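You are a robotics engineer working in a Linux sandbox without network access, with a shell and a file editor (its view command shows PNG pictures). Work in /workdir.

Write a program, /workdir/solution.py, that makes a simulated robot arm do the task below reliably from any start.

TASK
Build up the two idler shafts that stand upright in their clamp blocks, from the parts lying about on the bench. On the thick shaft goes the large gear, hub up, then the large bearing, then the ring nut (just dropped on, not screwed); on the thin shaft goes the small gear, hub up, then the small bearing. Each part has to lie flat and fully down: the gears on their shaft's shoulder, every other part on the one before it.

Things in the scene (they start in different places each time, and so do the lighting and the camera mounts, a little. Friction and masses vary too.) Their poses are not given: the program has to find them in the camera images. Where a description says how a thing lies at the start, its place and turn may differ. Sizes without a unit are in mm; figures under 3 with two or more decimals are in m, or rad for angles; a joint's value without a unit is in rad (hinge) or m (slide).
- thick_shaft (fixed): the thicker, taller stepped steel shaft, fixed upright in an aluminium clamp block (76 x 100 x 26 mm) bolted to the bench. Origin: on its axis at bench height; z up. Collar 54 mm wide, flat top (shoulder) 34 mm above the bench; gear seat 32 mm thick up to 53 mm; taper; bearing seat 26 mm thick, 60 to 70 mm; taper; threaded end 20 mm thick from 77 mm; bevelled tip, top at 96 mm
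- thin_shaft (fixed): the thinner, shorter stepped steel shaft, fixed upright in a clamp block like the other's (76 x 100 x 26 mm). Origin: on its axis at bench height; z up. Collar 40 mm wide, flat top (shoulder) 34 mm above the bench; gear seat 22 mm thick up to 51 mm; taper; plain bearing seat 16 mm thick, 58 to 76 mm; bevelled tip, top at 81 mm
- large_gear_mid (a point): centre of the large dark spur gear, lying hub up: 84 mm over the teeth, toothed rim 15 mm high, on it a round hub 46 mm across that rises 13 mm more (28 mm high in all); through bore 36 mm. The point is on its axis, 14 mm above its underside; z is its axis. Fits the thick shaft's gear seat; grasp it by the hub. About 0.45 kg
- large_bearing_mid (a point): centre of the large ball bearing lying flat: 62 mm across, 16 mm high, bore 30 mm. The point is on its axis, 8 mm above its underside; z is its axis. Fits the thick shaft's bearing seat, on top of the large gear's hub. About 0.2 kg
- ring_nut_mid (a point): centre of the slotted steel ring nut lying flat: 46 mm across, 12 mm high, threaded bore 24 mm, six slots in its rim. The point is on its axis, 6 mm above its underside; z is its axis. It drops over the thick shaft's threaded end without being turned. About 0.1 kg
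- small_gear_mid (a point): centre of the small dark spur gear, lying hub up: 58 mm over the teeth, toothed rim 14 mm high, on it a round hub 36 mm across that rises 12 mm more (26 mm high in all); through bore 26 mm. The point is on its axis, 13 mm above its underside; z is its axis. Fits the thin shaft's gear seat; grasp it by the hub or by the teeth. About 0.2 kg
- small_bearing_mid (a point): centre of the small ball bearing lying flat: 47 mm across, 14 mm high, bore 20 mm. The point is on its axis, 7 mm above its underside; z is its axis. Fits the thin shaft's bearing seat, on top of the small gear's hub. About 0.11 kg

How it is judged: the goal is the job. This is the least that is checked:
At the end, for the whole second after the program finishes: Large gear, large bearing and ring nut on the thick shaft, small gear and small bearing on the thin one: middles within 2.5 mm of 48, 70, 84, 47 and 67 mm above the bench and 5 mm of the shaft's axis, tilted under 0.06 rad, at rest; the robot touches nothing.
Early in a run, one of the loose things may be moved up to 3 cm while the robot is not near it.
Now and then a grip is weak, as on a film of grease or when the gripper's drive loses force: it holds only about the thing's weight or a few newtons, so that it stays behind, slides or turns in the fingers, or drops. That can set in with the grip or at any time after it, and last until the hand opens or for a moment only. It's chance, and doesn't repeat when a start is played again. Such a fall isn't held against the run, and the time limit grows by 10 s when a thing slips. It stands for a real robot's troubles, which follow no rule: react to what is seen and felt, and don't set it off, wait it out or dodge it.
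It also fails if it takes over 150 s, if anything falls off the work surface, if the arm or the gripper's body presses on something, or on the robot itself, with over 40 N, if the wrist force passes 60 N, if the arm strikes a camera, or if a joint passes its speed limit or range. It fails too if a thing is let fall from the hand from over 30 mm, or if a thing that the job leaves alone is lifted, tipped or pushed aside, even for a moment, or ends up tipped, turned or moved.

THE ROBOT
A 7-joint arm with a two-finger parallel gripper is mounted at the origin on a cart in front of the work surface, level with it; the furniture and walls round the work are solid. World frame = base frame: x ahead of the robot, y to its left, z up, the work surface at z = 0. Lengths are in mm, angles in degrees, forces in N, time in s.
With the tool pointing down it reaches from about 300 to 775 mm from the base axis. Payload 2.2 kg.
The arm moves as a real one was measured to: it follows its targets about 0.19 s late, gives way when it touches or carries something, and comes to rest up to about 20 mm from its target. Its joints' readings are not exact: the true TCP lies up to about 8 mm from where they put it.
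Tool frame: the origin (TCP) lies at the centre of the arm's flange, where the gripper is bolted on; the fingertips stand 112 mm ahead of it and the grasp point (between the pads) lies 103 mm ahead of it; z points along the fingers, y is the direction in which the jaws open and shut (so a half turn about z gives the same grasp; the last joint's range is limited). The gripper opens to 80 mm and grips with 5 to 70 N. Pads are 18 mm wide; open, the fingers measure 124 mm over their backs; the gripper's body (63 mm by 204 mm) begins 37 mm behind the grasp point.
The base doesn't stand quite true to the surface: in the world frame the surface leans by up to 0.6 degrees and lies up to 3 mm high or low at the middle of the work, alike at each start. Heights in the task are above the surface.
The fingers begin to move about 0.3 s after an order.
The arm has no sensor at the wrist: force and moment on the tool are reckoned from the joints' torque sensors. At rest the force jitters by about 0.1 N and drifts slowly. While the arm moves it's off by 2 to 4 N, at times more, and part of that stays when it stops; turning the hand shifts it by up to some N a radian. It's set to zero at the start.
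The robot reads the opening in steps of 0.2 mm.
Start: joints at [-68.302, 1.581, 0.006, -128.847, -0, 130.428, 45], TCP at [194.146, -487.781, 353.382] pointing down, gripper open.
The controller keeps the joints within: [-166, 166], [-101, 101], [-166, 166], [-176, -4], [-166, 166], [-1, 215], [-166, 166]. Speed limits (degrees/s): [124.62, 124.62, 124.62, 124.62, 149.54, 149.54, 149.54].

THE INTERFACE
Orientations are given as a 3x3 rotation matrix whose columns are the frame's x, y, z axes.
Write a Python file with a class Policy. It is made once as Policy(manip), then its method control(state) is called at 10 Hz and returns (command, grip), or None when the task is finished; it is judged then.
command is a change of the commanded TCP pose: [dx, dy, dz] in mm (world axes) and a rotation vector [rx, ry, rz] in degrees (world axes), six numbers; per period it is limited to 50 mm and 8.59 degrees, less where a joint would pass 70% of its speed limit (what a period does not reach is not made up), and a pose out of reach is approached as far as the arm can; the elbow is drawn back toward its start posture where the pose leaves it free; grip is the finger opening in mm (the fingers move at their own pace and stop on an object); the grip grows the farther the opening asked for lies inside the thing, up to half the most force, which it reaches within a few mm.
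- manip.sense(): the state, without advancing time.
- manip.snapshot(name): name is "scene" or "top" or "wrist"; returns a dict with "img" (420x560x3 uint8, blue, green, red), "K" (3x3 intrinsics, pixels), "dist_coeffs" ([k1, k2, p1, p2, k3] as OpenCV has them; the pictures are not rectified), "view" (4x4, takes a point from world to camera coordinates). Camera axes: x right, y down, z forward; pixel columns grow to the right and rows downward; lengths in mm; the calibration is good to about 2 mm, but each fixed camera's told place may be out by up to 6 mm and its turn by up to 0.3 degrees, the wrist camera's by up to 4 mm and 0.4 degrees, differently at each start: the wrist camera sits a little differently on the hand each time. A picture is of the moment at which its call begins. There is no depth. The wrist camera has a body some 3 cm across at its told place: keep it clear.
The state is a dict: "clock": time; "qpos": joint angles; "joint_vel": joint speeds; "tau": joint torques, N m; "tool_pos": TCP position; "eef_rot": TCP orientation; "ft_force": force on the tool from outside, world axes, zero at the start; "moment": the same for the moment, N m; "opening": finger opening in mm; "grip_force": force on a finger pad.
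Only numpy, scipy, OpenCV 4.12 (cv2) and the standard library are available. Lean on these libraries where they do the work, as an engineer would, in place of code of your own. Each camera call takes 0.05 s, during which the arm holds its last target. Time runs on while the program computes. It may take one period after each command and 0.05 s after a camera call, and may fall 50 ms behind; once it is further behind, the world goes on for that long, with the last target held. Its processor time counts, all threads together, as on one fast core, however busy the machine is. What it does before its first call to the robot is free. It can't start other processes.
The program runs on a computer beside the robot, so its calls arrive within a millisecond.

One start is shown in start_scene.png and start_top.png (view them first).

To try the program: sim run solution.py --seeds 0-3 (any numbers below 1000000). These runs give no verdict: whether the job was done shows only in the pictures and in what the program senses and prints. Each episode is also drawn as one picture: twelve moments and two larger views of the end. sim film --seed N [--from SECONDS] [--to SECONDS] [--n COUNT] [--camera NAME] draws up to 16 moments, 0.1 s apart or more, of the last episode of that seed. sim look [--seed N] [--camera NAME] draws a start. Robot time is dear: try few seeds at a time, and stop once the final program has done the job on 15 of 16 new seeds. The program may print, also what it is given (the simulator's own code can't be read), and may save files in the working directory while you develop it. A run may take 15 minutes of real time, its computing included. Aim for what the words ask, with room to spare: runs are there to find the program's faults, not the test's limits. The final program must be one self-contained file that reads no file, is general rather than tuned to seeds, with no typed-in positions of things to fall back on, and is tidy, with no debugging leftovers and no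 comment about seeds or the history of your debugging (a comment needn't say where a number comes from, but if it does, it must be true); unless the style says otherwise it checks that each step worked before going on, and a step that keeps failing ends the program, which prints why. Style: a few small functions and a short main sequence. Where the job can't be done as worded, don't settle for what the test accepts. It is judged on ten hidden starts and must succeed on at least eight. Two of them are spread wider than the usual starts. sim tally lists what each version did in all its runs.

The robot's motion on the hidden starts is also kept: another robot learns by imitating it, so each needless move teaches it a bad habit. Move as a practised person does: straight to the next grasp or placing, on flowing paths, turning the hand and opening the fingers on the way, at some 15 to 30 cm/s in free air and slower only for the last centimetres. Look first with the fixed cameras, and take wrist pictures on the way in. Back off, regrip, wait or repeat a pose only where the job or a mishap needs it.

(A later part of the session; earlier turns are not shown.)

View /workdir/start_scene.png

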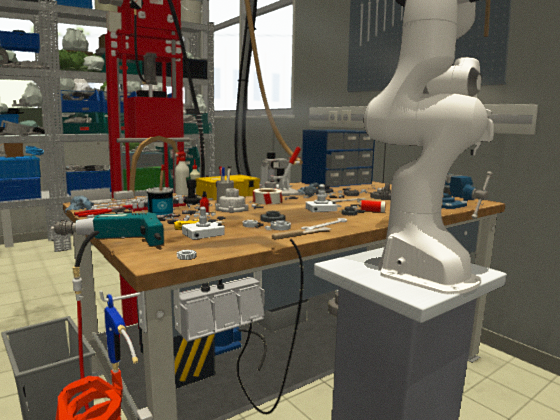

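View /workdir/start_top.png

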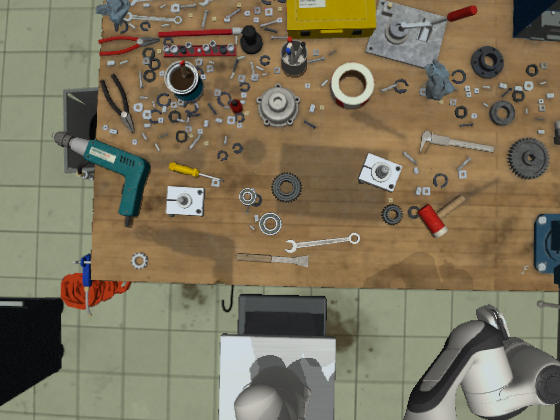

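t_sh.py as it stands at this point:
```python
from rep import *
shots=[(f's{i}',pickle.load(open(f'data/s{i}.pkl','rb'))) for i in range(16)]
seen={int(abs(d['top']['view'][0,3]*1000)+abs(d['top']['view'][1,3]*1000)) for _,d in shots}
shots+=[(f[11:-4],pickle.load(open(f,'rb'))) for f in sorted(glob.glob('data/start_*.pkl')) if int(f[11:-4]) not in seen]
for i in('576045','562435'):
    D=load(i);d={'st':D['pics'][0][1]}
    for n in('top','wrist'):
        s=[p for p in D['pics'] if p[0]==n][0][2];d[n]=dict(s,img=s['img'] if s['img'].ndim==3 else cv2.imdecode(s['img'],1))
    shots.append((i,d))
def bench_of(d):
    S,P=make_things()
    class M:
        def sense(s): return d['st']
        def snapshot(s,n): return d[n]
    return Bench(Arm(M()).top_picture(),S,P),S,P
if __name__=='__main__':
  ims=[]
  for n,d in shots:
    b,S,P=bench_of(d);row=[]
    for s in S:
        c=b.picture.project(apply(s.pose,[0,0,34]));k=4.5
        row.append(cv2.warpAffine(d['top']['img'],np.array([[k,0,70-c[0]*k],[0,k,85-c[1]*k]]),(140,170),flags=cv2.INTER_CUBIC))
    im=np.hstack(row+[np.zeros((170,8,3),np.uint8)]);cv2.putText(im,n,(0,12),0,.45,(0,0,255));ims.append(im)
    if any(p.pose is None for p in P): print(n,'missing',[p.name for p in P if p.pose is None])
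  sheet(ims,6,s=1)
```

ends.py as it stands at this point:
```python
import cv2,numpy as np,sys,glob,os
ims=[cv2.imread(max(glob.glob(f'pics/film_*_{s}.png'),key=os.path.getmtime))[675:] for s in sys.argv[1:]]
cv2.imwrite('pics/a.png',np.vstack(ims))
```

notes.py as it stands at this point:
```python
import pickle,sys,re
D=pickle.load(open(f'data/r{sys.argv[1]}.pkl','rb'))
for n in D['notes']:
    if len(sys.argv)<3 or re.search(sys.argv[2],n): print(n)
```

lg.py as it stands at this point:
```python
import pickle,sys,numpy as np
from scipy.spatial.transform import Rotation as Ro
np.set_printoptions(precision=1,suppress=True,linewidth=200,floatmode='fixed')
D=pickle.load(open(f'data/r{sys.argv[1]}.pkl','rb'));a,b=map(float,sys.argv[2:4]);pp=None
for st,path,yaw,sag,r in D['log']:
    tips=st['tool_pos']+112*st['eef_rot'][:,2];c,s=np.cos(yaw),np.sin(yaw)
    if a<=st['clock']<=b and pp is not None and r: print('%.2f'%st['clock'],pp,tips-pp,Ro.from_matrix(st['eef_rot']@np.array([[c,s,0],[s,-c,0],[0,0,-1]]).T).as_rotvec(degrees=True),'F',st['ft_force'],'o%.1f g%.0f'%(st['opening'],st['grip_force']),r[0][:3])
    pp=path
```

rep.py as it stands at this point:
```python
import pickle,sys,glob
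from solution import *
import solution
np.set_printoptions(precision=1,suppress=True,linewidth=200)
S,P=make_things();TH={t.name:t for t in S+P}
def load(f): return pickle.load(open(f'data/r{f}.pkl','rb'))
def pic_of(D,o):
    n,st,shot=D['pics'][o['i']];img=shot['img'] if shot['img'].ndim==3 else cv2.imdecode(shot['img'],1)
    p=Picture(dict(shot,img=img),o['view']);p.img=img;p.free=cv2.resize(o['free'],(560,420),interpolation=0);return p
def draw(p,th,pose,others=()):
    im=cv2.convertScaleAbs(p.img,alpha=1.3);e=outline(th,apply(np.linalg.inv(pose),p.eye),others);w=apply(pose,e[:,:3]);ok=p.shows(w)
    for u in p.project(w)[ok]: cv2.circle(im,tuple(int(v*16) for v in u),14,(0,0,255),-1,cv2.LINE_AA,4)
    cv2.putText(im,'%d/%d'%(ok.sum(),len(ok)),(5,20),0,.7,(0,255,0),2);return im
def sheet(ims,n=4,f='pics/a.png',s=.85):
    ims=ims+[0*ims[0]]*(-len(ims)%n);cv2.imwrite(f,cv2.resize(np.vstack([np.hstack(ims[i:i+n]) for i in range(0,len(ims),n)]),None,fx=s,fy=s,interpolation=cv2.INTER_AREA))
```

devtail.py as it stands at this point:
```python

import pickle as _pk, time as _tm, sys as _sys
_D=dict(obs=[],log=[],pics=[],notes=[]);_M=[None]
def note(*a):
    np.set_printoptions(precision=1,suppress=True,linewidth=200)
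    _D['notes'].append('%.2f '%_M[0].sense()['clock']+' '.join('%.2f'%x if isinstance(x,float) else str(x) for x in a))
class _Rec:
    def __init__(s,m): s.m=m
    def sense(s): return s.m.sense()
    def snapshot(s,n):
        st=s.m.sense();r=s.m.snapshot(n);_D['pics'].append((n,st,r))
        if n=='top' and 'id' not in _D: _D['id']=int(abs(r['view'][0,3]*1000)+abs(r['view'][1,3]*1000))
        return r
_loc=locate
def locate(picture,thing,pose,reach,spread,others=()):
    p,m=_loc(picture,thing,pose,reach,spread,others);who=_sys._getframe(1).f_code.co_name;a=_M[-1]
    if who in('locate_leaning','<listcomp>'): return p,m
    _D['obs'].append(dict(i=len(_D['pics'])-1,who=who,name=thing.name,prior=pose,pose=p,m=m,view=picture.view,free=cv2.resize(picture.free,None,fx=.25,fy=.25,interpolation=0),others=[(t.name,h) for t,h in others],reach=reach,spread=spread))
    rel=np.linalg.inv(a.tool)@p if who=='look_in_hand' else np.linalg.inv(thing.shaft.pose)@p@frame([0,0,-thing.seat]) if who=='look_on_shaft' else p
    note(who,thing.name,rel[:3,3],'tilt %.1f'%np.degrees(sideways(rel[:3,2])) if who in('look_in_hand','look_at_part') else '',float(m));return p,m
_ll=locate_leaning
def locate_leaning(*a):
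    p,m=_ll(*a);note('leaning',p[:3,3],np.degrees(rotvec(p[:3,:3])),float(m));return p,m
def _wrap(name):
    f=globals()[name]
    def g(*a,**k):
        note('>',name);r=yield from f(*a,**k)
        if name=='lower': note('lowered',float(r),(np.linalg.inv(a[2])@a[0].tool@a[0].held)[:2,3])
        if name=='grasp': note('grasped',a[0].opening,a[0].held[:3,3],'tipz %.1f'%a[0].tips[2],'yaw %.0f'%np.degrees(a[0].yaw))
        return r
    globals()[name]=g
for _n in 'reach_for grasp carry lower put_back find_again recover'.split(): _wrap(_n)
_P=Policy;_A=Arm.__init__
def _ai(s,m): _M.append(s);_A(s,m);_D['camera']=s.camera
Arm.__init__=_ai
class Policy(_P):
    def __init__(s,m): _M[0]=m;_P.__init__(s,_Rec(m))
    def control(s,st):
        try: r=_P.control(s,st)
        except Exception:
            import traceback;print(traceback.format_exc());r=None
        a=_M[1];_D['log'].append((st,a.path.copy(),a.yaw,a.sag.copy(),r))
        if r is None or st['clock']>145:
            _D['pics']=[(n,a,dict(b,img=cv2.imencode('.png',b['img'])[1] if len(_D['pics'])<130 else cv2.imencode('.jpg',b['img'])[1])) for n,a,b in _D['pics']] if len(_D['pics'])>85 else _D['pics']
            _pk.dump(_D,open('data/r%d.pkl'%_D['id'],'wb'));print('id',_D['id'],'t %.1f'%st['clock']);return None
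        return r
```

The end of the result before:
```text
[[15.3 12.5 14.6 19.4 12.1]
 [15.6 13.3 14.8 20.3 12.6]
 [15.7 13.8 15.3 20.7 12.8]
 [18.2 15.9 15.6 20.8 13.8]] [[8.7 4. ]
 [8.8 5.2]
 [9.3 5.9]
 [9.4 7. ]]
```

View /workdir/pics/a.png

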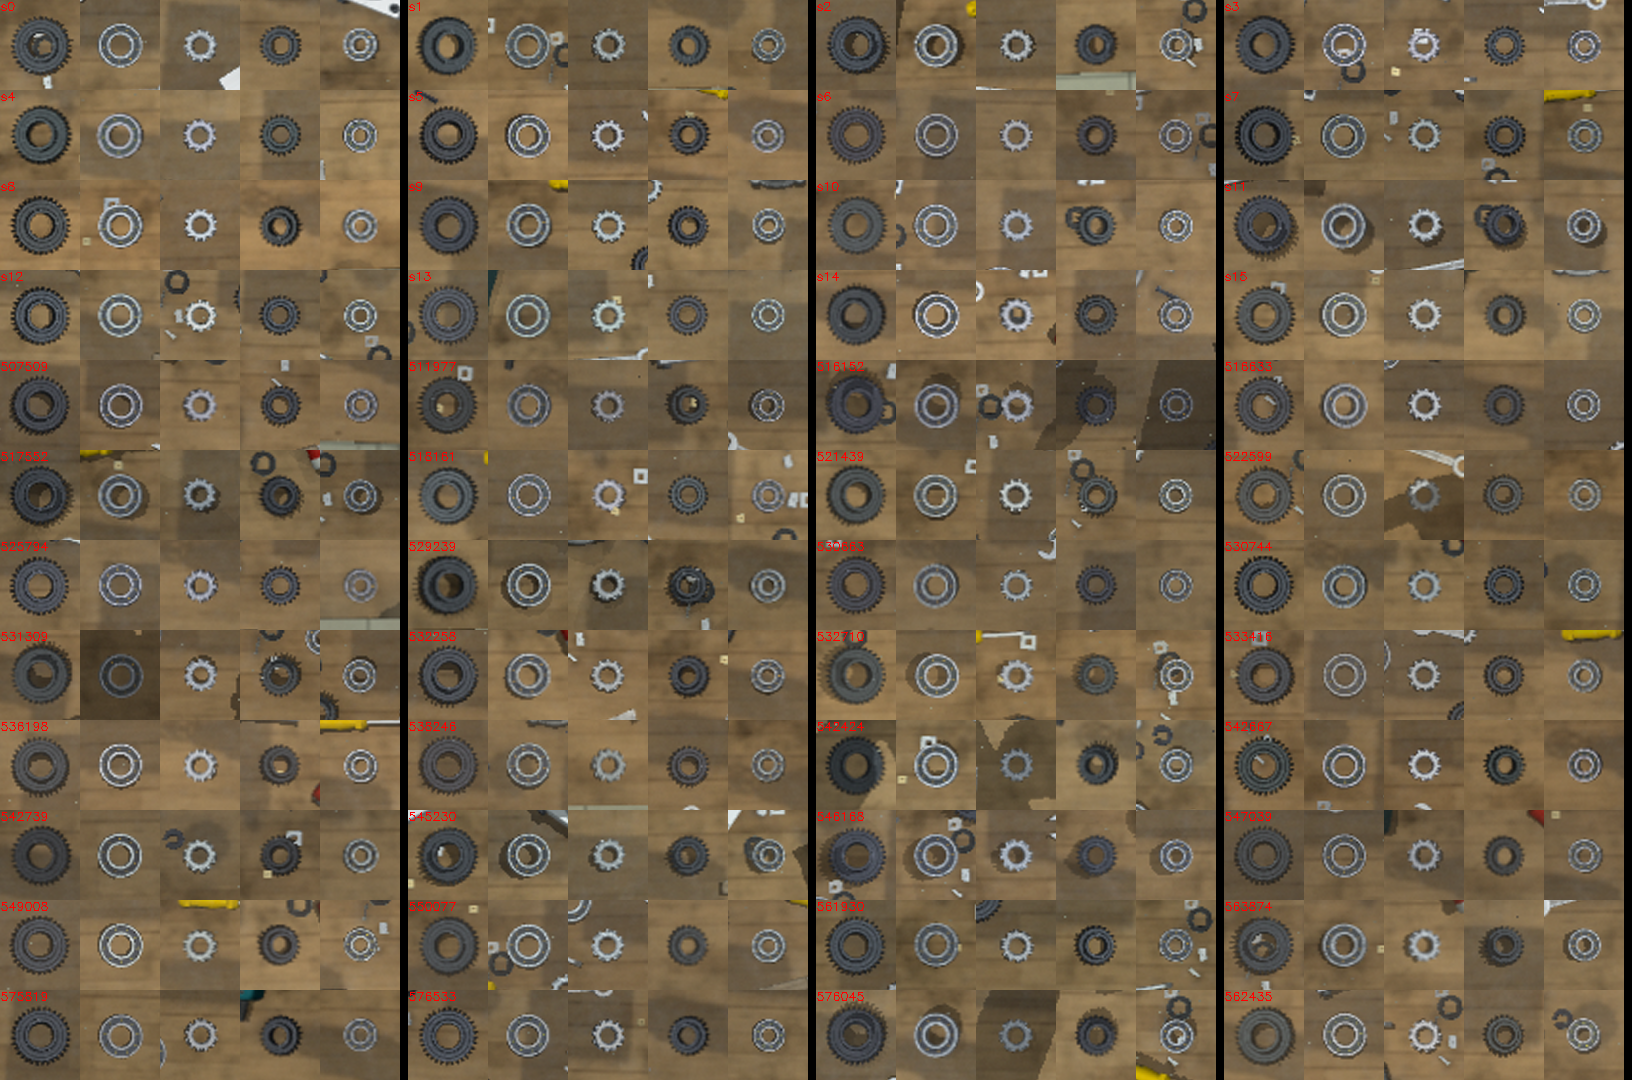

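```bash
cd /workdir && cat > t_pq.py <<'E'
from t_sh import *
T=[];F=[];Sc=[]
for n,d in shots:
    b,S,P=bench_of(d);t=[];f=[];sc=[]
    for part in P:
        r=np.hypot(*patch(part.radius+6));score=likeness(greyness(b.plan),(r>part.bore)&(r<part.radius+RIM[part.kind]),.15)
        same=[o for o in P if abs(o.radius-part.radius)<1];ff=[1]
        for cell in peaks(score,IN_REACH&b.shown&(score>.45),6,30):
            m={o:b.misfit(o,PLAN[cell]) for o in same};c=m[part]+.3*(1-score[cell])
            if np.linalg.norm(PLAN[cell]-part.pose[:2,3])<3: t.append(c);sc.append(score[cell])
            elif m[part]==min(m.values()): ff.append(c)
        f.append(min(ff))
    T.append(t);F.append(f);Sc.append(sc)
print(np.sort(T,0)[-3:]*100,'\n',np.sort(F,0)[:3]*100,'\n',np.sort(Sc,0)[:3]*100)
E
python3 t_pq.py
```

```text
[[18.5 16.4 18.9 24.5 17.7]
 [19.9 16.9 19.1 24.9 21. ]
 [20.6 18.8 21.5 24.9 21.1]] 
 [[ 39.   37.8 100.   30.   31.2]
 [ 39.1  38.5 100.   31.5  31.5]
 [ 39.4  38.6 100.   31.9  32. ]] 
 [[81.8 81.2 78.9 74.2 72.2]
 [85.2 83.2 80.4 78.5 72.6]
 [85.9 84.7 80.8 80.1 77.6]]
```

```bash
cd /workdir && md5sum solution.py; sim run solution.py --seeds 106 | grep -v drawn; sim run solution.py --seeds 110-113 | grep -v drawn; python3 ends.py 110 111 112 113
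```

View /workdir/pics/a.png

```text
1dad24388fa178289118e803fc0f8cf3  solution.py
seed 106: ran (36.21 s, 0.21 s of it while the program computed)
  peaks (forces smoothed over 0.04 s; joint_speed as a share of its limit): {'wrist_N': 8.37, 'joint_speed': 0.52}
1 run
seed 110: ran (36.28 s, 0.33 s of it while the program computed)
  peaks (forces smoothed over 0.04 s; joint_speed as a share of its limit): {'wrist_N': 8.5, 'joint_speed': 0.54}
seed 111: ran (34.95 s, 0.25 s of it while the program computed)
  peaks (forces smoothed over 0.04 s; joint_speed as a share of its limit): {'wrist_N': 9.29, 'joint_speed': 0.51}
seed 112: ran (36.55 s, 0.25 s of it while the program computed)
  peaks (forces smoothed over 0.04 s; joint_speed as a share of its limit): {'wrist_N': 10.14, 'joint_speed': 0.54}
seed 113: ran (35.98 s, 0.28 s of it while the program computed)
  peaks (forces smoothed over 0.04 s; joint_speed as a share of its limit): {'wrist_N': 9.38, 'joint_speed': 0.54}
  printed:
    28.5 s, ring nut: it slipped from the fingers
4 run
```

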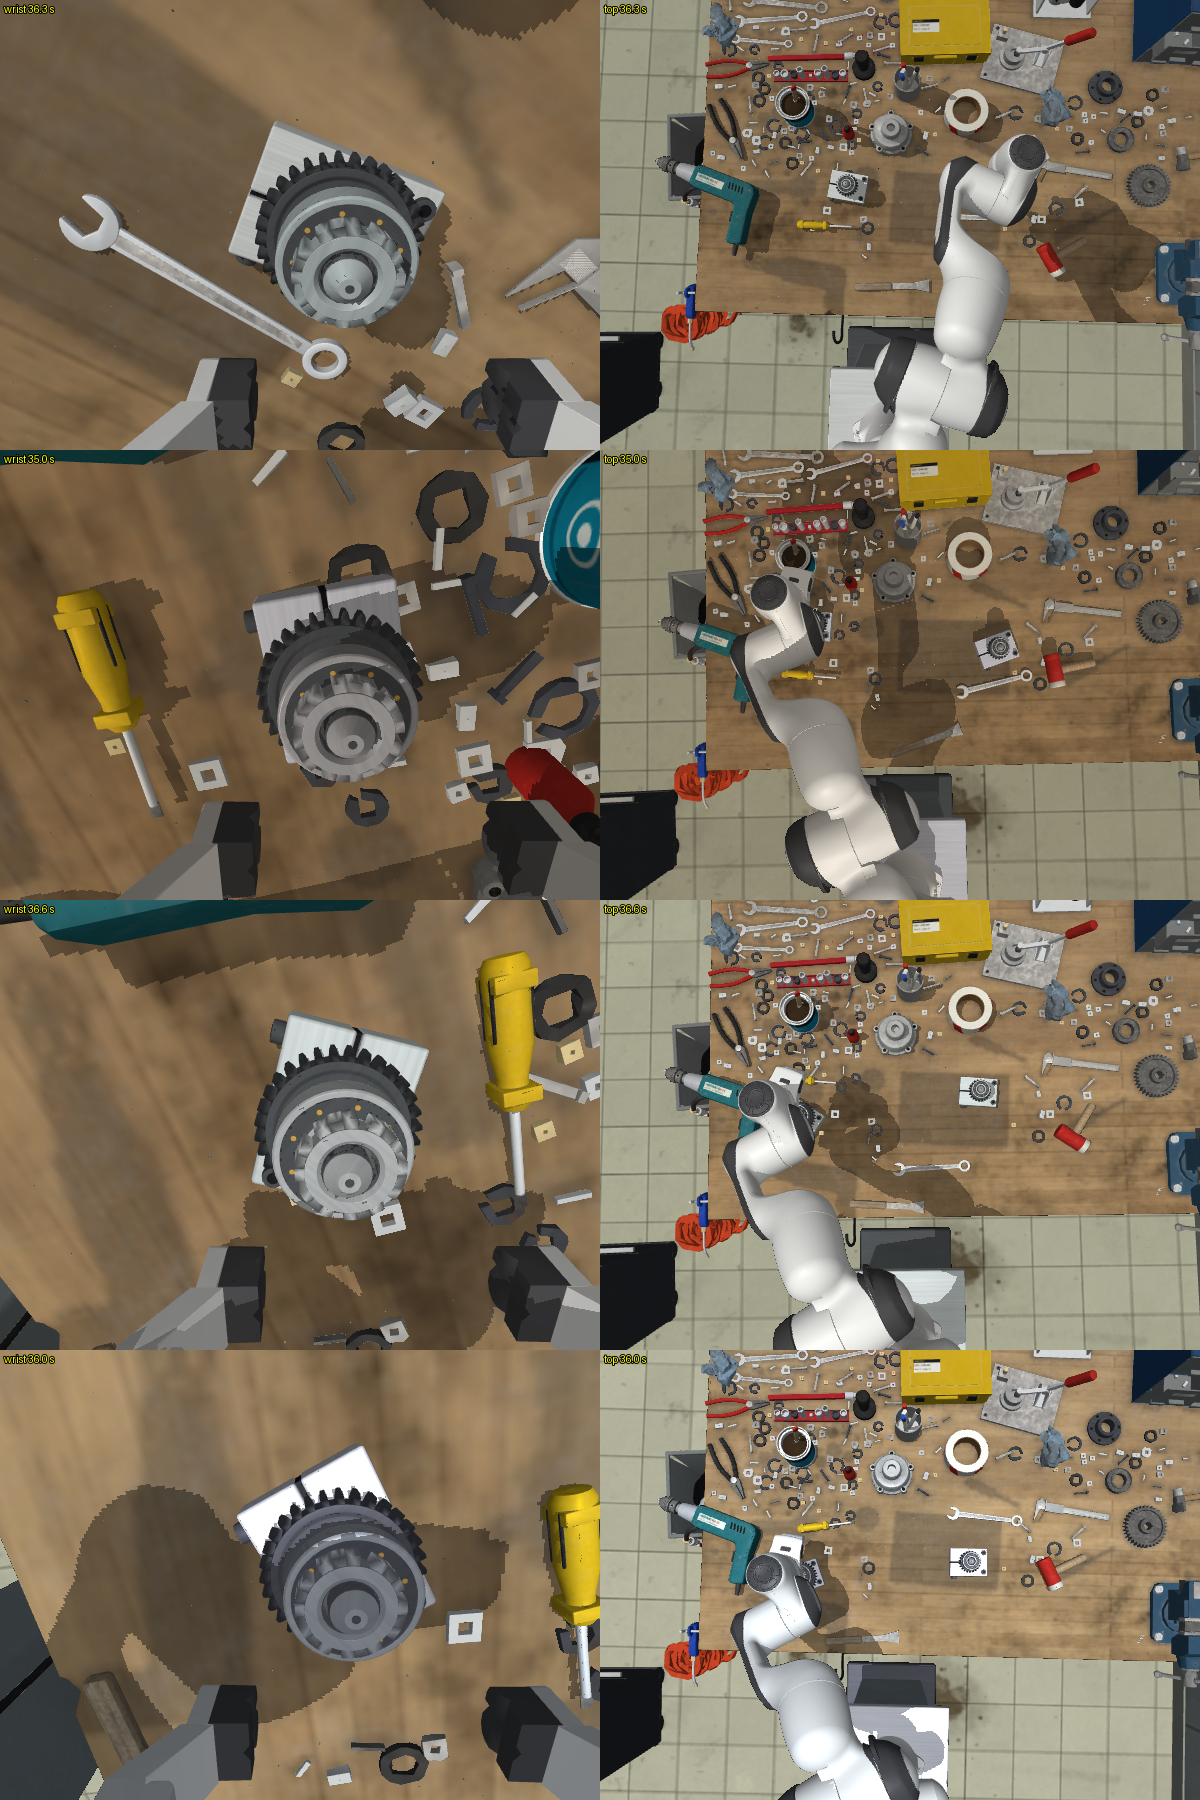

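```bash
cd /workdir && sim run solution.py --seeds 114-117 | grep -v drawn; python3 ends.py 114 115 116 117
```

View /workdir/pics/a.png

```text
seed 114: ran (70.97 s, 3.17 s of it while the program computed)
  peaks (forces smoothed over 0.04 s; joint_speed as a share of its limit): {'wrist_N': 20.05, 'joint_speed': 0.68}
  printed:
    4.6 s, small gear: the fingers met something on the way down
    8.7 s, small gear: the fingers met something on the way down
    10.9 s, small gear: the fingers met something on the way down
    12.6 s, small gear: the fingers met something on the way down
    24.7 s, small gear: the hand didn't get to it
    40.1 s, small bearing: the fingers didn't close on it
    48.1 s, small bearing: it doesn't show fully down on the shaft
    52.5 s, small bearing: it doesn't show fully down on the shaft
    56.6 s, small bearing: it doesn't show fully down on the shaft
    60.9 s, small bearing: it doesn't show fully down on the shaft
    65.1 s, small bearing: it doesn't show fully down on the shaft
    69.4 s, small bearing: it doesn't show fully down on the shaft
    Stopped: the small bearing wouldn't go on in seven tries
seed 115: ran (37.53 s, 0.58 s of it while the program computed)
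  peaks (forces smoothed over 0.04 s; joint_speed as a share of its limit): {'wrist_N': 8.29, 'joint_speed': 0.49}
  printed:
    17.6 s, large bearing: it slipped from the fingers
    35.9 s, ring nut: it doesn't show fully down on the shaft
seed 116: ran (38.32 s, 0.27 s of it while the program computed)
  peaks (forces smoothed over 0.04 s; joint_speed as a share of its limit): {'wrist_N': 10.11, 'joint_speed': 0.49}
seed 117: ran (36.43 s, 0.28 s of it while the program computed)
  peaks (forces smoothed over 0.04 s; joint_speed as a share of its limit): {'wrist_N': 9.94, 'joint_speed': 0.5}
4 run
```

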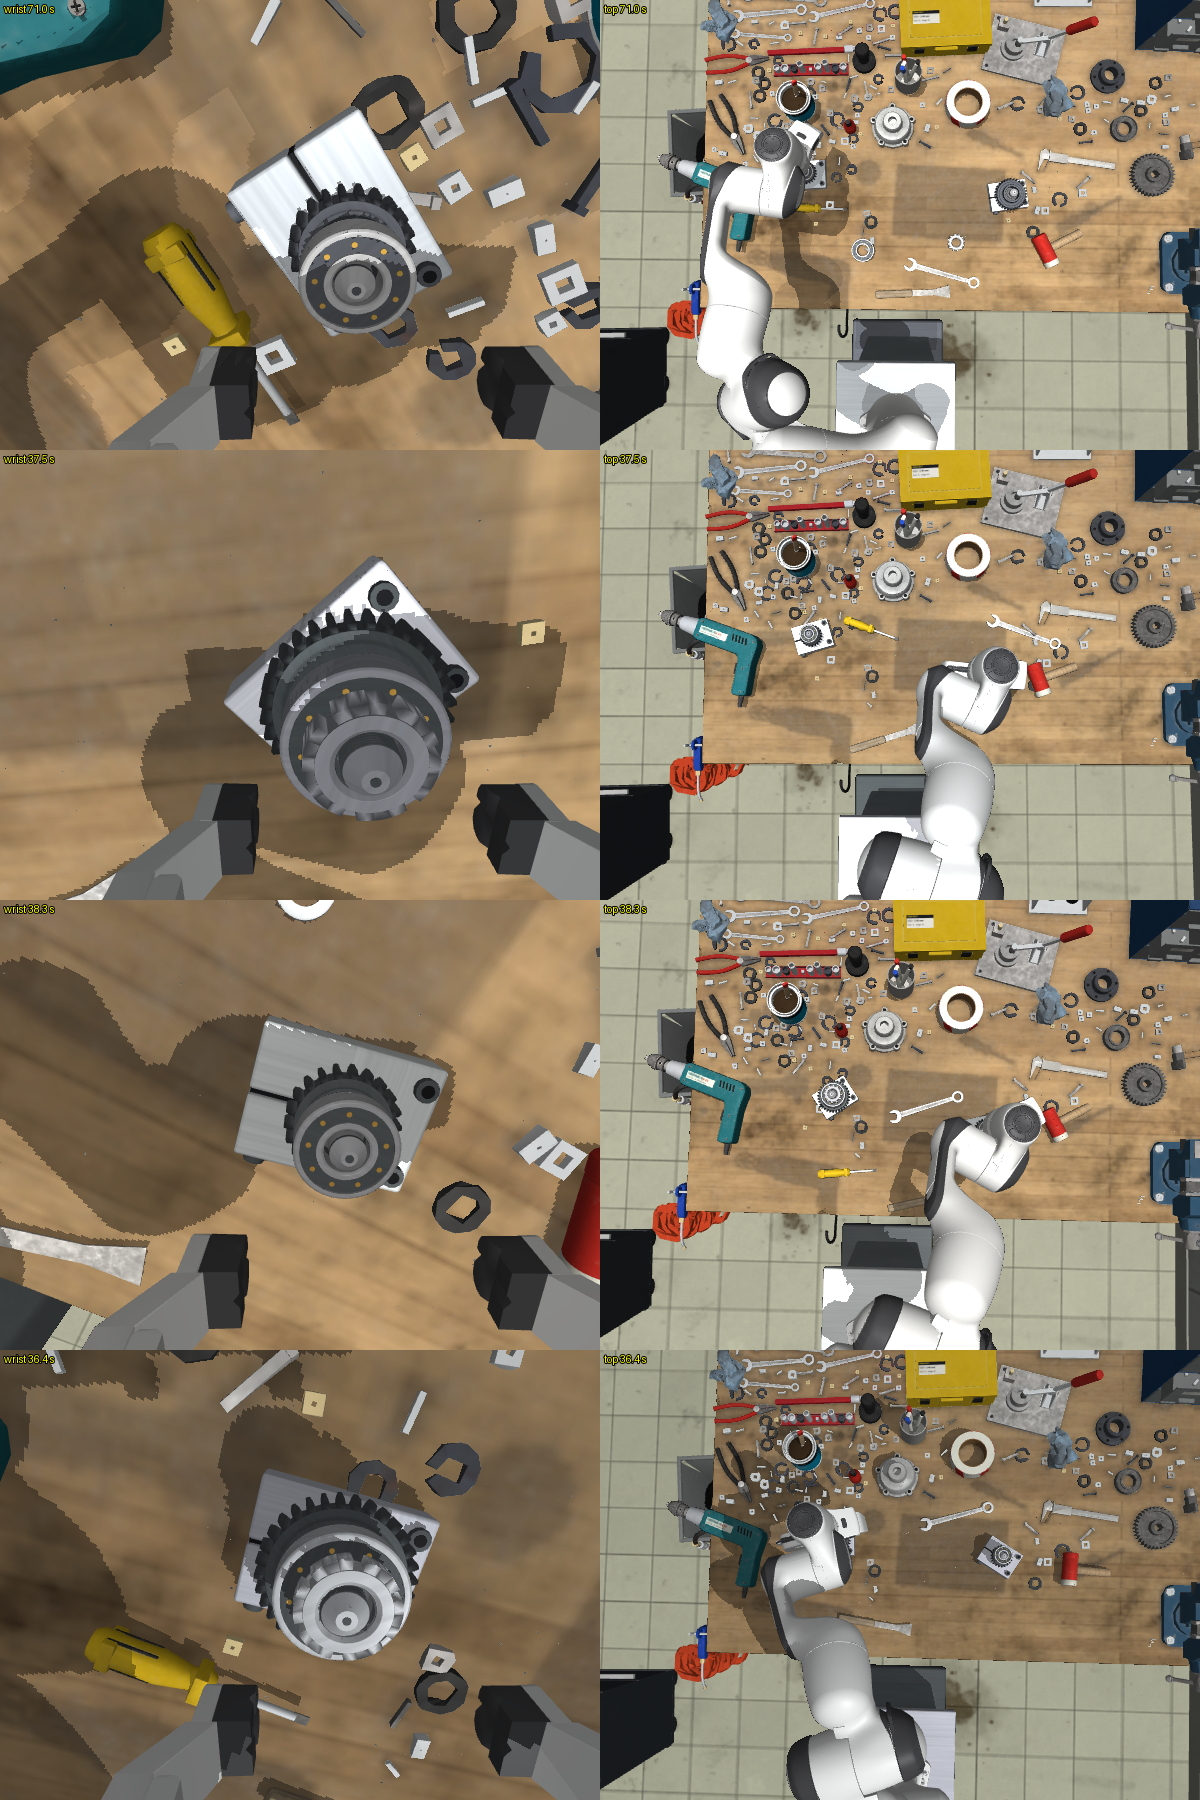

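```bash
cd /workdir && sed -i "s/if r is None or st\['clock'\]>145/if r is None or st['clock']>_END/" devtail.py && echo "_END=145" >> devtail.py && (cat solution.py devtail.py; echo "_END=16") > dev.py && sim run dev.py --seeds 114; id=$(ls -t data/r*.pkl | head -1 | tr -dc 0-9); python3 notes.py $id; python3 lg.py $id 0 9; python3 - <<E
from rep import *
D=load($id)
for l in D['log'][::5]: print('%.1f'%l[0]['clock'],l[0]['qpos'],l[0]['ft_force'])
E
```

```bash
cd /workdir && sim film --seed 114 --from 2 --to 13 --n 12 --camera wrist
```

```text
seed 114: ran (17.32 s, 0.27 s of it while the program computed)
  peaks (forces smoothed over 0.04 s; joint_speed as a share of its limit): {'wrist_N': 13.52, 'joint_speed': 0.68}
  printed:
    7.2 s, small gear: the fingers met something on the way down
    9.5 s, small gear: the fingers met something on the way down
    10.7 s, small gear: the fingers met something on the way down
    id 526624 t 16.0
seed 114 drawn, picture: /workdir/pics/film_87_114.png
1 run
0.28 wide_collar thick shaft [ 591.4 -300.4    0. ]  0.60
0.28 wide_collar thick shaft [643.1 240.9   0. ]  0.45
0.28 find_shafts thick shaft [ 591.4 -300.4    0. ]  0.60
0.28 find_shafts thin shaft [641.  237.3   0. ]  0.51
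0.37 > reach_for
3.52 look_at_part small gear [333.9 345.6   0.1] tilt 0.0 0.74
3.77 look_at_part small gear [333.8 345.5   0.1] tilt 0.0 0.71
4.02 look_at_part small gear [333.7 345.7   0.2] tilt 0.0 0.69
4.27 look_at_part small gear [333.7 346.    0.5] tilt 0.0 0.51
7.17 > recover
7.27 > reach_for
7.62 look_at_part small gear [338.3 346.4   0.8] tilt 0.0 0.65
7.87 look_at_part small gear [338.8 345.5   0.9] tilt 0.0 0.76
8.12 look_at_part small gear [338.7 345.5   1. ] tilt 0.0 0.72
8.37 look_at_part small gear [338.9 345.5   1.2] tilt 0.0 0.71
9.47 > recover
9.57 > reach_for
9.92 look_at_part small gear [342.9 337.9   1.4] tilt 0.0 0.58
10.17 look_at_part small gear [343.4 337.    1.6] tilt 0.0 0.66
10.42 look_at_part small gear [343.2 337.2   1.7] tilt 0.0 0.72
10.72 > recover
10.82 > reach_for
11.17 look_at_part small gear [347.  321.    1.9] tilt 0.0 0.68
11.42 look_at_part small gear [347.2 320.4   1.9] tilt 0.0 0.72
11.67 look_at_part small gear [347.1 320.6   2. ] tilt 0.0 0.73
11.92 look_at_part small gear [347.2 320.8   2.2] tilt 0.0 0.70
0.47 [ 199.8 -471.0  221.9] [ -5.7 -16.4  17.0] [ 0.3  0.1 -9.6] F [-0.2 -1.0  0.8] o80.6 g0 [  3.7  25.1 -21.0]
0.57 [ 202.4 -454.4  206.9] [ -7.2 -29.9  26.1] [ -0.2   0.3 -13.3] F [-2.0 -1.5  2.8] o80.6 g0 [  3.5  30.3 -20.9]
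0.67 [ 205.9 -432.6  188.1] [ -5.9 -38.7  27.1] [ -0.8   0.4 -13.7] F [-1.8 -0.2  1.0] o80.6 g0 [ 0.8 18.1 -5.5]
0.77 [ 209.6 -409.3  171.2] [ -2.6 -37.7  19.6] [ -0.6   0.5 -13.5] F [ 0.4  0.9 -0.0] o74.2 g0 [ 1.5 21.1 -8.2]
0.87 [ 213.5 -384.5  156.7] [ -1.3 -34.9  13.3] [ -0.2   0.7 -13.7] F [ 0.7  1.4 -1.7] o64.7 g0 [  4.3  26.7 -10.9]
0.97 [ 217.7 -358.2  145.2] [ -2.8 -38.0  13.1] [ -0.3   0.6 -14.0] F [0.2 1.0 0.5] o56.1 g0 [ 6.9 31.3 -6.3]
1.07 [ 222.1 -330.6  138.8] [ -5.0 -43.7  12.2] [ -0.6   0.4 -14.0] F [-0.5  0.3  0.3] o54.3 g0 [ 5.6 27.8 -2.8]
1.17 [ 226.4 -302.9  136.4] [ -5.3 -45.0   7.7] [ -0.7   0.4 -13.8] F [-0.9  1.8 -0.4] o54.0 g0 [ 2.6 25.9 -1.3]
1.27 [ 230.8 -275.2  135.5] [ -2.7 -42.1   3.1] [ -0.4   0.4 -13.6] F [-0.1  2.4 -0.3] o54.0 g0 [ 1.7 25.6 -0.1]
1.37 [ 235.2 -247.6  135.2] [ -0.2 -39.8   0.6] [ -0.2   0.2 -11.2] F [0.2 2.3 0.0] o54.0 g0 [ 3.9 27.4 -0.5]
1.47 [ 239.6 -219.9  135.1] [ -0.7 -40.0  -0.0] [-0.3  0.3 -7.2] F [-0.9  1.7 -0.7] o54.0 g0 [ 7.0 29.9 -0.7]
1.57 [ 244.0 -192.3  135.0] [ -2.4 -41.1   0.5] [-0.4  0.3 -4.6] F [-2.7  2.4 -1.1] o54.0 g0 [ 5.3 28.5 -0.9]
1.67 [ 248.4 -164.6  135.0] [ -1.9 -40.6   1.1] [-0.4  0.0 -2.9] F [-0.9  2.9 -1.2] o54.0 g0 [ 2.2 25.6 -0.0]
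1.77 [ 252.7 -137.0  135.0] [  0.4 -42.0   2.2] [-0.3 -0.7 -2.3] F [-1.4  4.2 -1.4] o54.0 g0 [ 2.6 29.5 -1.1]
1.87 [ 257.1 -109.3  135.0] [  2.0 -48.4   3.9] [-0.2 -1.5 -1.9] F [-0.9  3.2 -0.9] o54.0 g0 [ 4.5 32.3 -1.2]
1.97 [261.5 -81.7 135.0] [  0.8 -58.4   5.8] [ 0.2 -1.6 -1.4] F [-1.3  2.7 -1.2] o54.0 g0 [ 5.6 33.8 -1.4]
2.07 [265.9 -54.0 135.0] [ -0.9 -68.4   7.7] [ 0.8 -1.7 -0.9] F [-1.2  2.0 -1.2] o54.0 g0 [ 5.1 31.7 -1.2]
2.17 [270.3 -26.4 135.0] [ -2.2 -73.5   8.2] [ 1.3 -1.6 -0.7] F [-1.2  1.5 -0.4] o54.0 g0 [ 5.2 27.3 -0.0]
2.27 [274.6   1.3 135.0] [ -4.2 -74.4   7.4] [ 1.3 -1.2  0.2] F [-1.5  2.0 -1.3] o54.0 g0 [ 8.8 28.0  1.0]
2.37 [279.0  29.0 135.0] [ -7.2 -78.4   7.3] [ 0.3 -0.7  1.1] F [-0.8  1.1 -1.4] o54.0 g0 [ 6.7 32.2 -0.7]
2.47 [283.4  56.6 135.0] [ -8.6 -82.6   8.4] [-0.8 -0.6  0.7] F [-1.8  1.4 -0.5] o54.0 g0 [ 4.3 29.7 -1.2]
2.57 [287.8  84.3 135.0] [ -7.2 -82.9   9.7] [-1.1 -0.9  0.1] F [-0.6  1.7 -1.0] o54.0 g0 [ 3.3 26.8 -0.7]
2.67 [292.2 111.9 135.0] [ -5.9 -80.2  10.3] [-1.1 -1.1  0.1] F [-1.3  2.6 -0.8] o54.0 g0 [ 4.9 27.2 -2.3]
2.77 [296.6 139.6 135.0] [ -6.5 -78.3  10.0] [-1.1 -1.1  0.3] F [-1.6  2.0 -0.3] o54.0 g0 [ 5.5 28.0 -1.0]
2.87 [300.9 167.2 135.0] [ -7.7 -78.3   9.2] [-1.1 -1.1  0.3] F [-3.2  2.4 -1.0] o54.0 g0 [ 4.6 29.0 -0.2]
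2.97 [305.3 194.9 135.0] [ -7.7 -79.9   8.7] [-1.3 -1.2  0.2] F [-1.3  2.1 -1.2] o54.0 g0 [ 5.5 27.5 -0.6]
3.07 [309.7 222.5 135.0] [ -7.2 -81.2   8.5] [-1.6 -1.4  0.2] F [-1.3  3.5 -0.9] o54.0 g0 [ 5.7 26.6 -0.3]
3.17 [314.1 250.2 135.0] [ -8.6 -79.6   7.8] [-1.3 -1.4  0.1] F [-0.1  2.8  0.0] o54.0 g0 [ 6.0 20.4  0.7]
3.27 [318.1 275.5 135.0] [-11.6 -75.3   6.7] [-1.0 -1.0  0.1] F [-0.2  2.7 -1.4] o54.0 g0 [ 4.4 16.4  0.6]
3.37 [321.4 296.5 135.0] [-12.2 -71.5   6.2] [-1.4 -0.8  0.2] F [-1.3  2.9 -1.4] o54.0 g0 [ 1.9 15.5  0.0]
3.47 [324.1 313.3 135.0] [-10.0 -68.3   6.1] [-1.9 -0.9  0.3] F [-1.4  2.7 -1.1] o54.0 g0 [  0.7  13.4 -22.6]
3.62 [327.4 334.0 115.2] [ -6.6 -66.0  25.8] [-1.7 -0.9  0.2] F [-0.6  3.0  0.9] o54.0 g0 [  4.7   7.6 -22.7]
3.72 [330.9 340.3  99.4] [ -7.1 -61.4  34.6] [-1.4 -1.1  0.2] F [-0.8  2.8  1.6] o54.0 g0 [  1.0   8.3 -23.0]
3.87 [333.4 344.7  73.4] [ -6.9 -55.2  33.2] [-2.1 -0.8  0.6] F [-0.9  2.2 -1.4] o54.0 g0 [ -0.7  -0.1 -23.8]
3.97 [333.6 345.2  54.6] [ -5.3 -49.4  35.0] [-1.8 -0.6 -0.1] F [0.3 1.5 0.2] o54.0 g0 [  2.7  -1.8 -16.7]
4.12 [333.8 345.5  30.0] [ -6.4 -39.9  32.3] [-0.6 -0.3 -1.2] F [-1.8  4.6 -1.1] o54.0 g0 [ 1.4  1.1 -4.2]
4.22 [333.8 345.6  22.3] [ -5.8 -40.5  27.0] [-1.0 -0.2 -1.0] F [-0.9  3.6  0.1] o54.0 g0 [-1.0  1.9 -8.4]
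4.37 [333.8 345.7  18.0] [ -2.0 -43.3  18.0] [-1.9 -0.6 -0.8] F [-1.6  3.6 -0.8] o54.0 g0 [-0.1 -0.1 -0.8]
4.47 [333.7 345.9  18.0] [ -1.6 -42.2  11.8] [-1.9 -0.5 -0.9] F [-0.8  2.6 -0.9] o54.0 g0 [ 1.1 -1.1 -1.1]
4.57 [333.7 346.0  18.0] [ -2.4 -40.3   6.7] [-1.7 -0.3 -0.6] F [-3.0  0.6 10.1] o54.0 g6 [0.2 0.4 0.6]
4.67 [333.7 346.0  18.0] [ -0.8 -39.5   6.8] [-1.4 -0.4 -0.4] F [-0.6  2.7  2.0] o54.0 g1 [-0.6  0.6 -1.6]
4.77 [333.7 346.0  18.0] [ -0.1 -39.5   6.8] [-1.4 -0.4 -0.5] F [-1.4  2.6  1.5] o54.0 g1 [ 0.3  0.4 -0.3]
4.87 [333.7 346.0  18.0] [ -0.0 -39.5   6.7] [-1.4 -0.4 -0.5] F [-1.7  2.1  4.7] o54.0 g2 [ 0.3  0.1 -0.3]
4.97 [333.7 346.0  18.0] [  0.1 -39.4   6.7] [-1.4 -0.4 -0.4] F [-1.5  1.8  4.9] o54.0 g2 [ 0.2  0.1 -0.4]
5.07 [333.7 346.0  18.0] [  0.2 -39.3   6.7] [-1.4 -0.5 -0.4] F [-1.3  1.3  5.4] o54.0 g2 [ 0.1  0.2 -0.3]
5.17 [333.7 346.0  18.0] [  0.4 -39.1   6.7] [-1.4 -0.5 -0.4] F [-1.4  1.3  5.3] o54.0 g3 [ 0.2  0.1 -0.3]
5.27 [333.7 346.0  18.0] [  0.6 -38.9   6.7] [-1.4 -0.5 -0.4] F [-1.8  1.3  5.2] o54.0 g3 [ 0.1  0.1 -0.4]
5.37 [333.7 346.0  18.0] [  0.8 -38.7   6.7] [-1.4 -0.5 -0.4] F [-1.9  1.6  5.2] o54.0 g3 [ 0.0  0.1 -0.3]
5.47 [333.7 346.0  18.0] [  1.0 -38.5   6.7] [-1.4 -0.6 -0.4] F [-1.7  1.5  5.3] o54.0 g3 [ 0.0  0.2 -0.3]
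5.57 [333.7 346.0  18.0] [  1.2 -38.4   6.7] [-1.4 -0.6 -0.3] F [-1.8  1.3  5.4] o54.0 g3 [ 0.0  0.2 -0.3]
5.67 [333.7 346.0  18.0] [  1.4 -38.2   6.6] [-1.3 -0.6 -0.3] F [-2.1  1.4  5.9] o54.0 g3 [ 0.0  0.2 -0.2]
5.77 [333.7 346.0  18.0] [  1.5 -38.0   6.6] [-1.3 -0.6 -0.3] F [-1.8  1.1  6.4] o54.0 g3 [-0.0  0.2 -0.3]
5.87 [333.7 346.0  18.0] [  1.7 -37.9   6.5] [-1.3 -0.5 -0.2] F [-1.4  1.1  6.9] o54.0 g3 [-0.1  0.2 -0.3]
5.97 [333.7 346.0  18.0] [  1.8 -37.7   6.5] [-1.3 -0.5 -0.1] F [-1.4  0.7  7.5] o54.0 g4 [-0.1  0.2 -0.3]
6.07 [333.7 346.0  18.0] [  1.9 -37.5   6.5] [-1.2 -0.5 -0.1] F [-1.9  0.5  7.8] o54.0 g4 [-0.1  0.2 -0.3]
6.17 [333.7 346.0  18.0] [  2.0 -37.3   6.4] [-1.2 -0.5 -0.1] F [-1.9  0.2  8.0] o54.0 g4 [-0.0  0.2 -0.3]
6.27 [333.7 346.0  18.0] [  2.1 -37.1   6.4] [-1.2 -0.5 -0.0] F [-1.6  0.2  8.4] o54.0 g4 [-0.1  0.2 -0.3]
6.37 [333.7 346.0  18.0] [  2.1 -36.9   6.4] [-1.1 -0.4 -0.0] F [-1.3  0.1  8.5] o54.0 g4 [-0.1  0.2 -0.3]
6.47 [333.7 346.0  18.0] [  2.2 -36.7   6.4] [-1.1 -0.4  0.0] F [-1.5  0.0  9.2] o54.0 g4 [-0.1  0.2 -0.3]
6.57 [333.7 346.0  18.0] [  2.3 -36.4   6.3] [-1.1 -0.4  0.1] F [-1.5 -0.2  9.5] o54.0 g5 [-0.1  0.2 -0.3]
6.67 [333.7 346.0  18.0] [  2.3 -36.2   6.3] [-1.0 -0.4  0.1] F [-1.6 -0.7  9.9] o54.0 g5 [-0.1  0.2 -0.3]
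6.77 [333.7 346.0  18.0] [  2.4 -36.0   6.3] [-1.0 -0.4  0.1] F [-1.5 -0.7 10.0] o54.0 g5 [-0.1  0.3 -0.3]
6.87 [333.7 346.0  18.0] [  2.4 -35.7   6.2] [-1.0 -0.3  0.2] F [-1.8 -0.7 10.6] o54.0 g5 [-0.1  0.2 -0.3]
6.97 [333.7 346.0  18.0] [  2.5 -35.4   6.2] [-0.9 -0.3  0.2] F [-1.7 -0.9 10.8] o54.0 g5 [-0.1  0.2 -0.3]
7.07 [333.7 346.0  18.0] [  2.5 -35.2   6.2] [-0.9 -0.3  0.2] F [-1.7 -1.2 10.9] o54.0 g6 [-0.1  0.3 -0.3]
7.17 [333.7 346.0  18.0] [  2.5 -34.9   6.2] [-0.9 -0.3  0.3] F [-1.3 -1.0 11.4] o54.0 g6 [  1.4 -45.9  17.1]
7.27 [335.1 311.0  29.6] [ 1.3  0.2 -5.4] [-0.9 -0.3  0.3] F [-2.2  1.4 10.3] o54.0 g5 [-3.3 -9.7 26.9]
7.37 [335.1 311.0  38.6] [  3.2  -8.0 -13.7] [-1.2 -0.3  1.1] F [-1.0  6.2 -2.0] o54.0 g0 [-3.2 14.0 25.4]
7.47 [335.1 311.0  56.6] [  9.0 -32.3 -24.4] [-2.2 -0.6  1.3] F [-1.5 -0.3 -3.2] o54.0 g0 [-3.0 14.1  4.7]
7.57 [335.1 311.0  74.2] [ 13.7 -45.4 -21.8] [-2.6 -0.7  1.5] F [-1.3  0.3 -0.4] o54.0 g0 [ 1.3 -7.3  4.1]
7.72 [335.1 311.0  93.6] [  8.3 -29.1 -14.5] [-0.4 -0.4  1.8] F [-2.2  3.0  0.8] o54.0 g0 [6.7 4.8 6.0]
7.82 [335.5 316.0  99.0] [  1.5 -28.0 -13.3] [-0.3 -0.1  1.9] F [-1.6  3.6 -0.5] o54.0 g0 [ 5.0 30.1 -4.3]
7.97 [337.4 337.2  93.9] [ -1.4 -52.0  -4.0] [-1.5 -0.0  1.6] F [-1.3  1.8 -1.4] o54.0 g0 [ -0.0   6.1 -18.5]
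8.07 [338.5 346.3  83.1] [ -1.7 -55.3   7.4] [-1.2  0.0  1.3] F [-0.6  0.7 -0.4] o54.0 g0 [  1.3 -10.8 -30.8]
8.22 [338.9 347.0  53.6] [ -4.8 -34.8  28.4] [-0.6  0.8  1.7] F [-1.8  3.9 -0.2] o54.0 g0 [  1.6  -0.6 -15.7]
8.32 [338.8 346.0  37.8] [ -5.7 -28.4  31.0] [-0.1  0.9  0.8] F [-1.6  5.4 -0.3] o54.0 g0 [ 0.3  6.3 -6.2]
8.47 [338.7 345.5  22.4] [ -3.6 -35.3  18.5] [-0.7  0.5 -0.4] F [-1.3  1.9 -2.3] o54.0 g0 [-0.5  3.2  3.0]
8.57 [338.8 345.5  20.1] [ -2.2 -39.4   8.4] [-1.7  0.6 -0.1] F [-1.6  1.5 -2.7] o54.0 g0 [-0.9 -2.1 -6.9]
8.67 [338.9 345.5  19.2] [  0.0 -36.9   4.9] [-1.8  0.4  0.3] F [-1.8 -0.4  7.4] o54.0 g4 [-1.1 -2.8 -5.0]
8.77 [338.9 345.5  18.9] [  0.6 -31.5   5.0] [-0.9  0.3  0.2] F [-1.6  2.0  6.2] o54.0 g4 [ 0.9 -0.1  0.5]
8.87 [338.9 345.5  18.8] [  0.8 -30.3   4.5] [-0.4  0.4  0.1] F [-3.9  1.8 10.9] o54.0 g6 [-1.3  2.1 -0.5]
8.97 [338.9 345.5  18.7] [  1.1 -30.3   4.6] [-0.3  0.4  0.3] F [-3.1  2.0  9.9] o54.0 g5 [ 0.6  0.0 -0.5]
0.0 [ -68.3    1.9    0.  -128.8   -0.   130.4   45. ] [0. 0. 0.]
0.9 [ -65.2    0.8    2.2 -142.4   -1.1  143.1   30.1] [ 0.7  1.4 -1.7]
1.4 [ -55.8   -8.8    5.5 -161.4    1.2  152.6    9.3] [0.2 2.3 0. ]
1.9 [ -46.9  -22.9   20.8 -173.7   18.4  152.4    2.6] [-0.9  3.2 -0.9]
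2.4 [ -52.5  -42.4   58.8 -174.3   54.9  134.7   -3.4] [-0.8  1.1 -1.4]
2.9 [ -39.1  -48.6   72.2 -167.9   62.4  128.2   19.6] [-3.2  2.4 -1. ]
3.4 [ -39.6  -45.1   84.8 -154.1   60.8  128.4   38.6] [-1.3  2.9 -1.4]
4.0 [ -57.5  -38.8  107.3 -143.1   59.3  137.9   46.5] [0.3 1.5 0.2]
4.6 [ -70.7  -43.3  123.5 -138.4   67.9  143.1   42.3] [-3.   0.6 10.1]
5.1 [ -71.   -43.5  123.6 -138.    68.2  143.1   41.8] [-1.3  1.3  5.4]
5.6 [ -71.1  -43.7  123.6 -137.8   68.3  143.1   41.7] [-1.8  1.3  5.4]
6.1 [ -71.2  -43.8  123.6 -137.6   68.5  142.9   41.3] [-1.9  0.5  7.8]
6.6 [ -71.3  -43.9  123.6 -137.4   68.8  142.7   41. ] [-1.5 -0.2  9.5]
7.1 [ -71.3  -44.   123.6 -137.2   68.9  142.4   40.8] [-1.7 -1.2 10.9]
7.6 [ -67.7  -42.4  115.4 -141.9   65.6  140.5   36.8] [-1.3  0.3 -0.4]
8.2 [ -63.2  -36.9  112.4 -140.2   58.   138.7   45.5] [-1.8  3.9 -0.2]
8.8 [ -73.2  -43.2  124.7 -136.3   67.   142.5   41.6] [-1.6  2.   6.2]
9.3 [ -73.5  -43.3  124.9 -136.2   68.   142.5   40.5] [-2.9  1.1 10.1]
9.8 [ -72.8  -43.3  122.5 -138.3   67.2  142.5   35.8] [-0.9  0.7 -2.5]
10.4 [ -68.1  -40.7  117.7 -138.3   61.7  140.    39.6] [-1.5  2.2 -0.4]
10.9 [ -73.8  -43.3  124.1 -137.2   67.7  142.6   33.7] [-2.3  7.2  1.2]
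11.5 [ -62.6  -35.4  109.4 -142.8   56.7  139.7   41.7] [-0.5  1.9 -0.5]
12.1 [ -74.7  -42.8  124.3 -138.    66.7  142.8   44.7] [-0.6  2.9 -1.1]
12.6 [ -75.7  -44.1  125.5 -137.    68.6  142.8   43.8] [-1.5  3.1  0. ]
13.1 [ -75.7  -44.4  125.5 -136.8   68.6  142.8   43.6] [-1.2  3.   0.8]
13.6 [ -75.7  -44.6  125.5 -136.7   69.2  142.8   43.1] [-1.3  3.3  0.8]
14.1 [ -75.6  -44.8  125.5 -136.6   69.6  142.8   42.8] [-0.6  3.   0.7]
14.6 [ -75.5  -45.   125.5 -136.4   69.9  142.6   42.6] [-0.5  2.4  0.4]
15.1 [ -75.4  -45.1  125.5 -136.3   70.   142.4   42.6] [-0.2  2.6  0.6]
15.6 [ -75.2  -45.3  125.3 -136.2   70.1  142.2   42.6] [-0.4  2.1  0. ]
```

```text
picture: /workdir/pics/part_1_114.png
```

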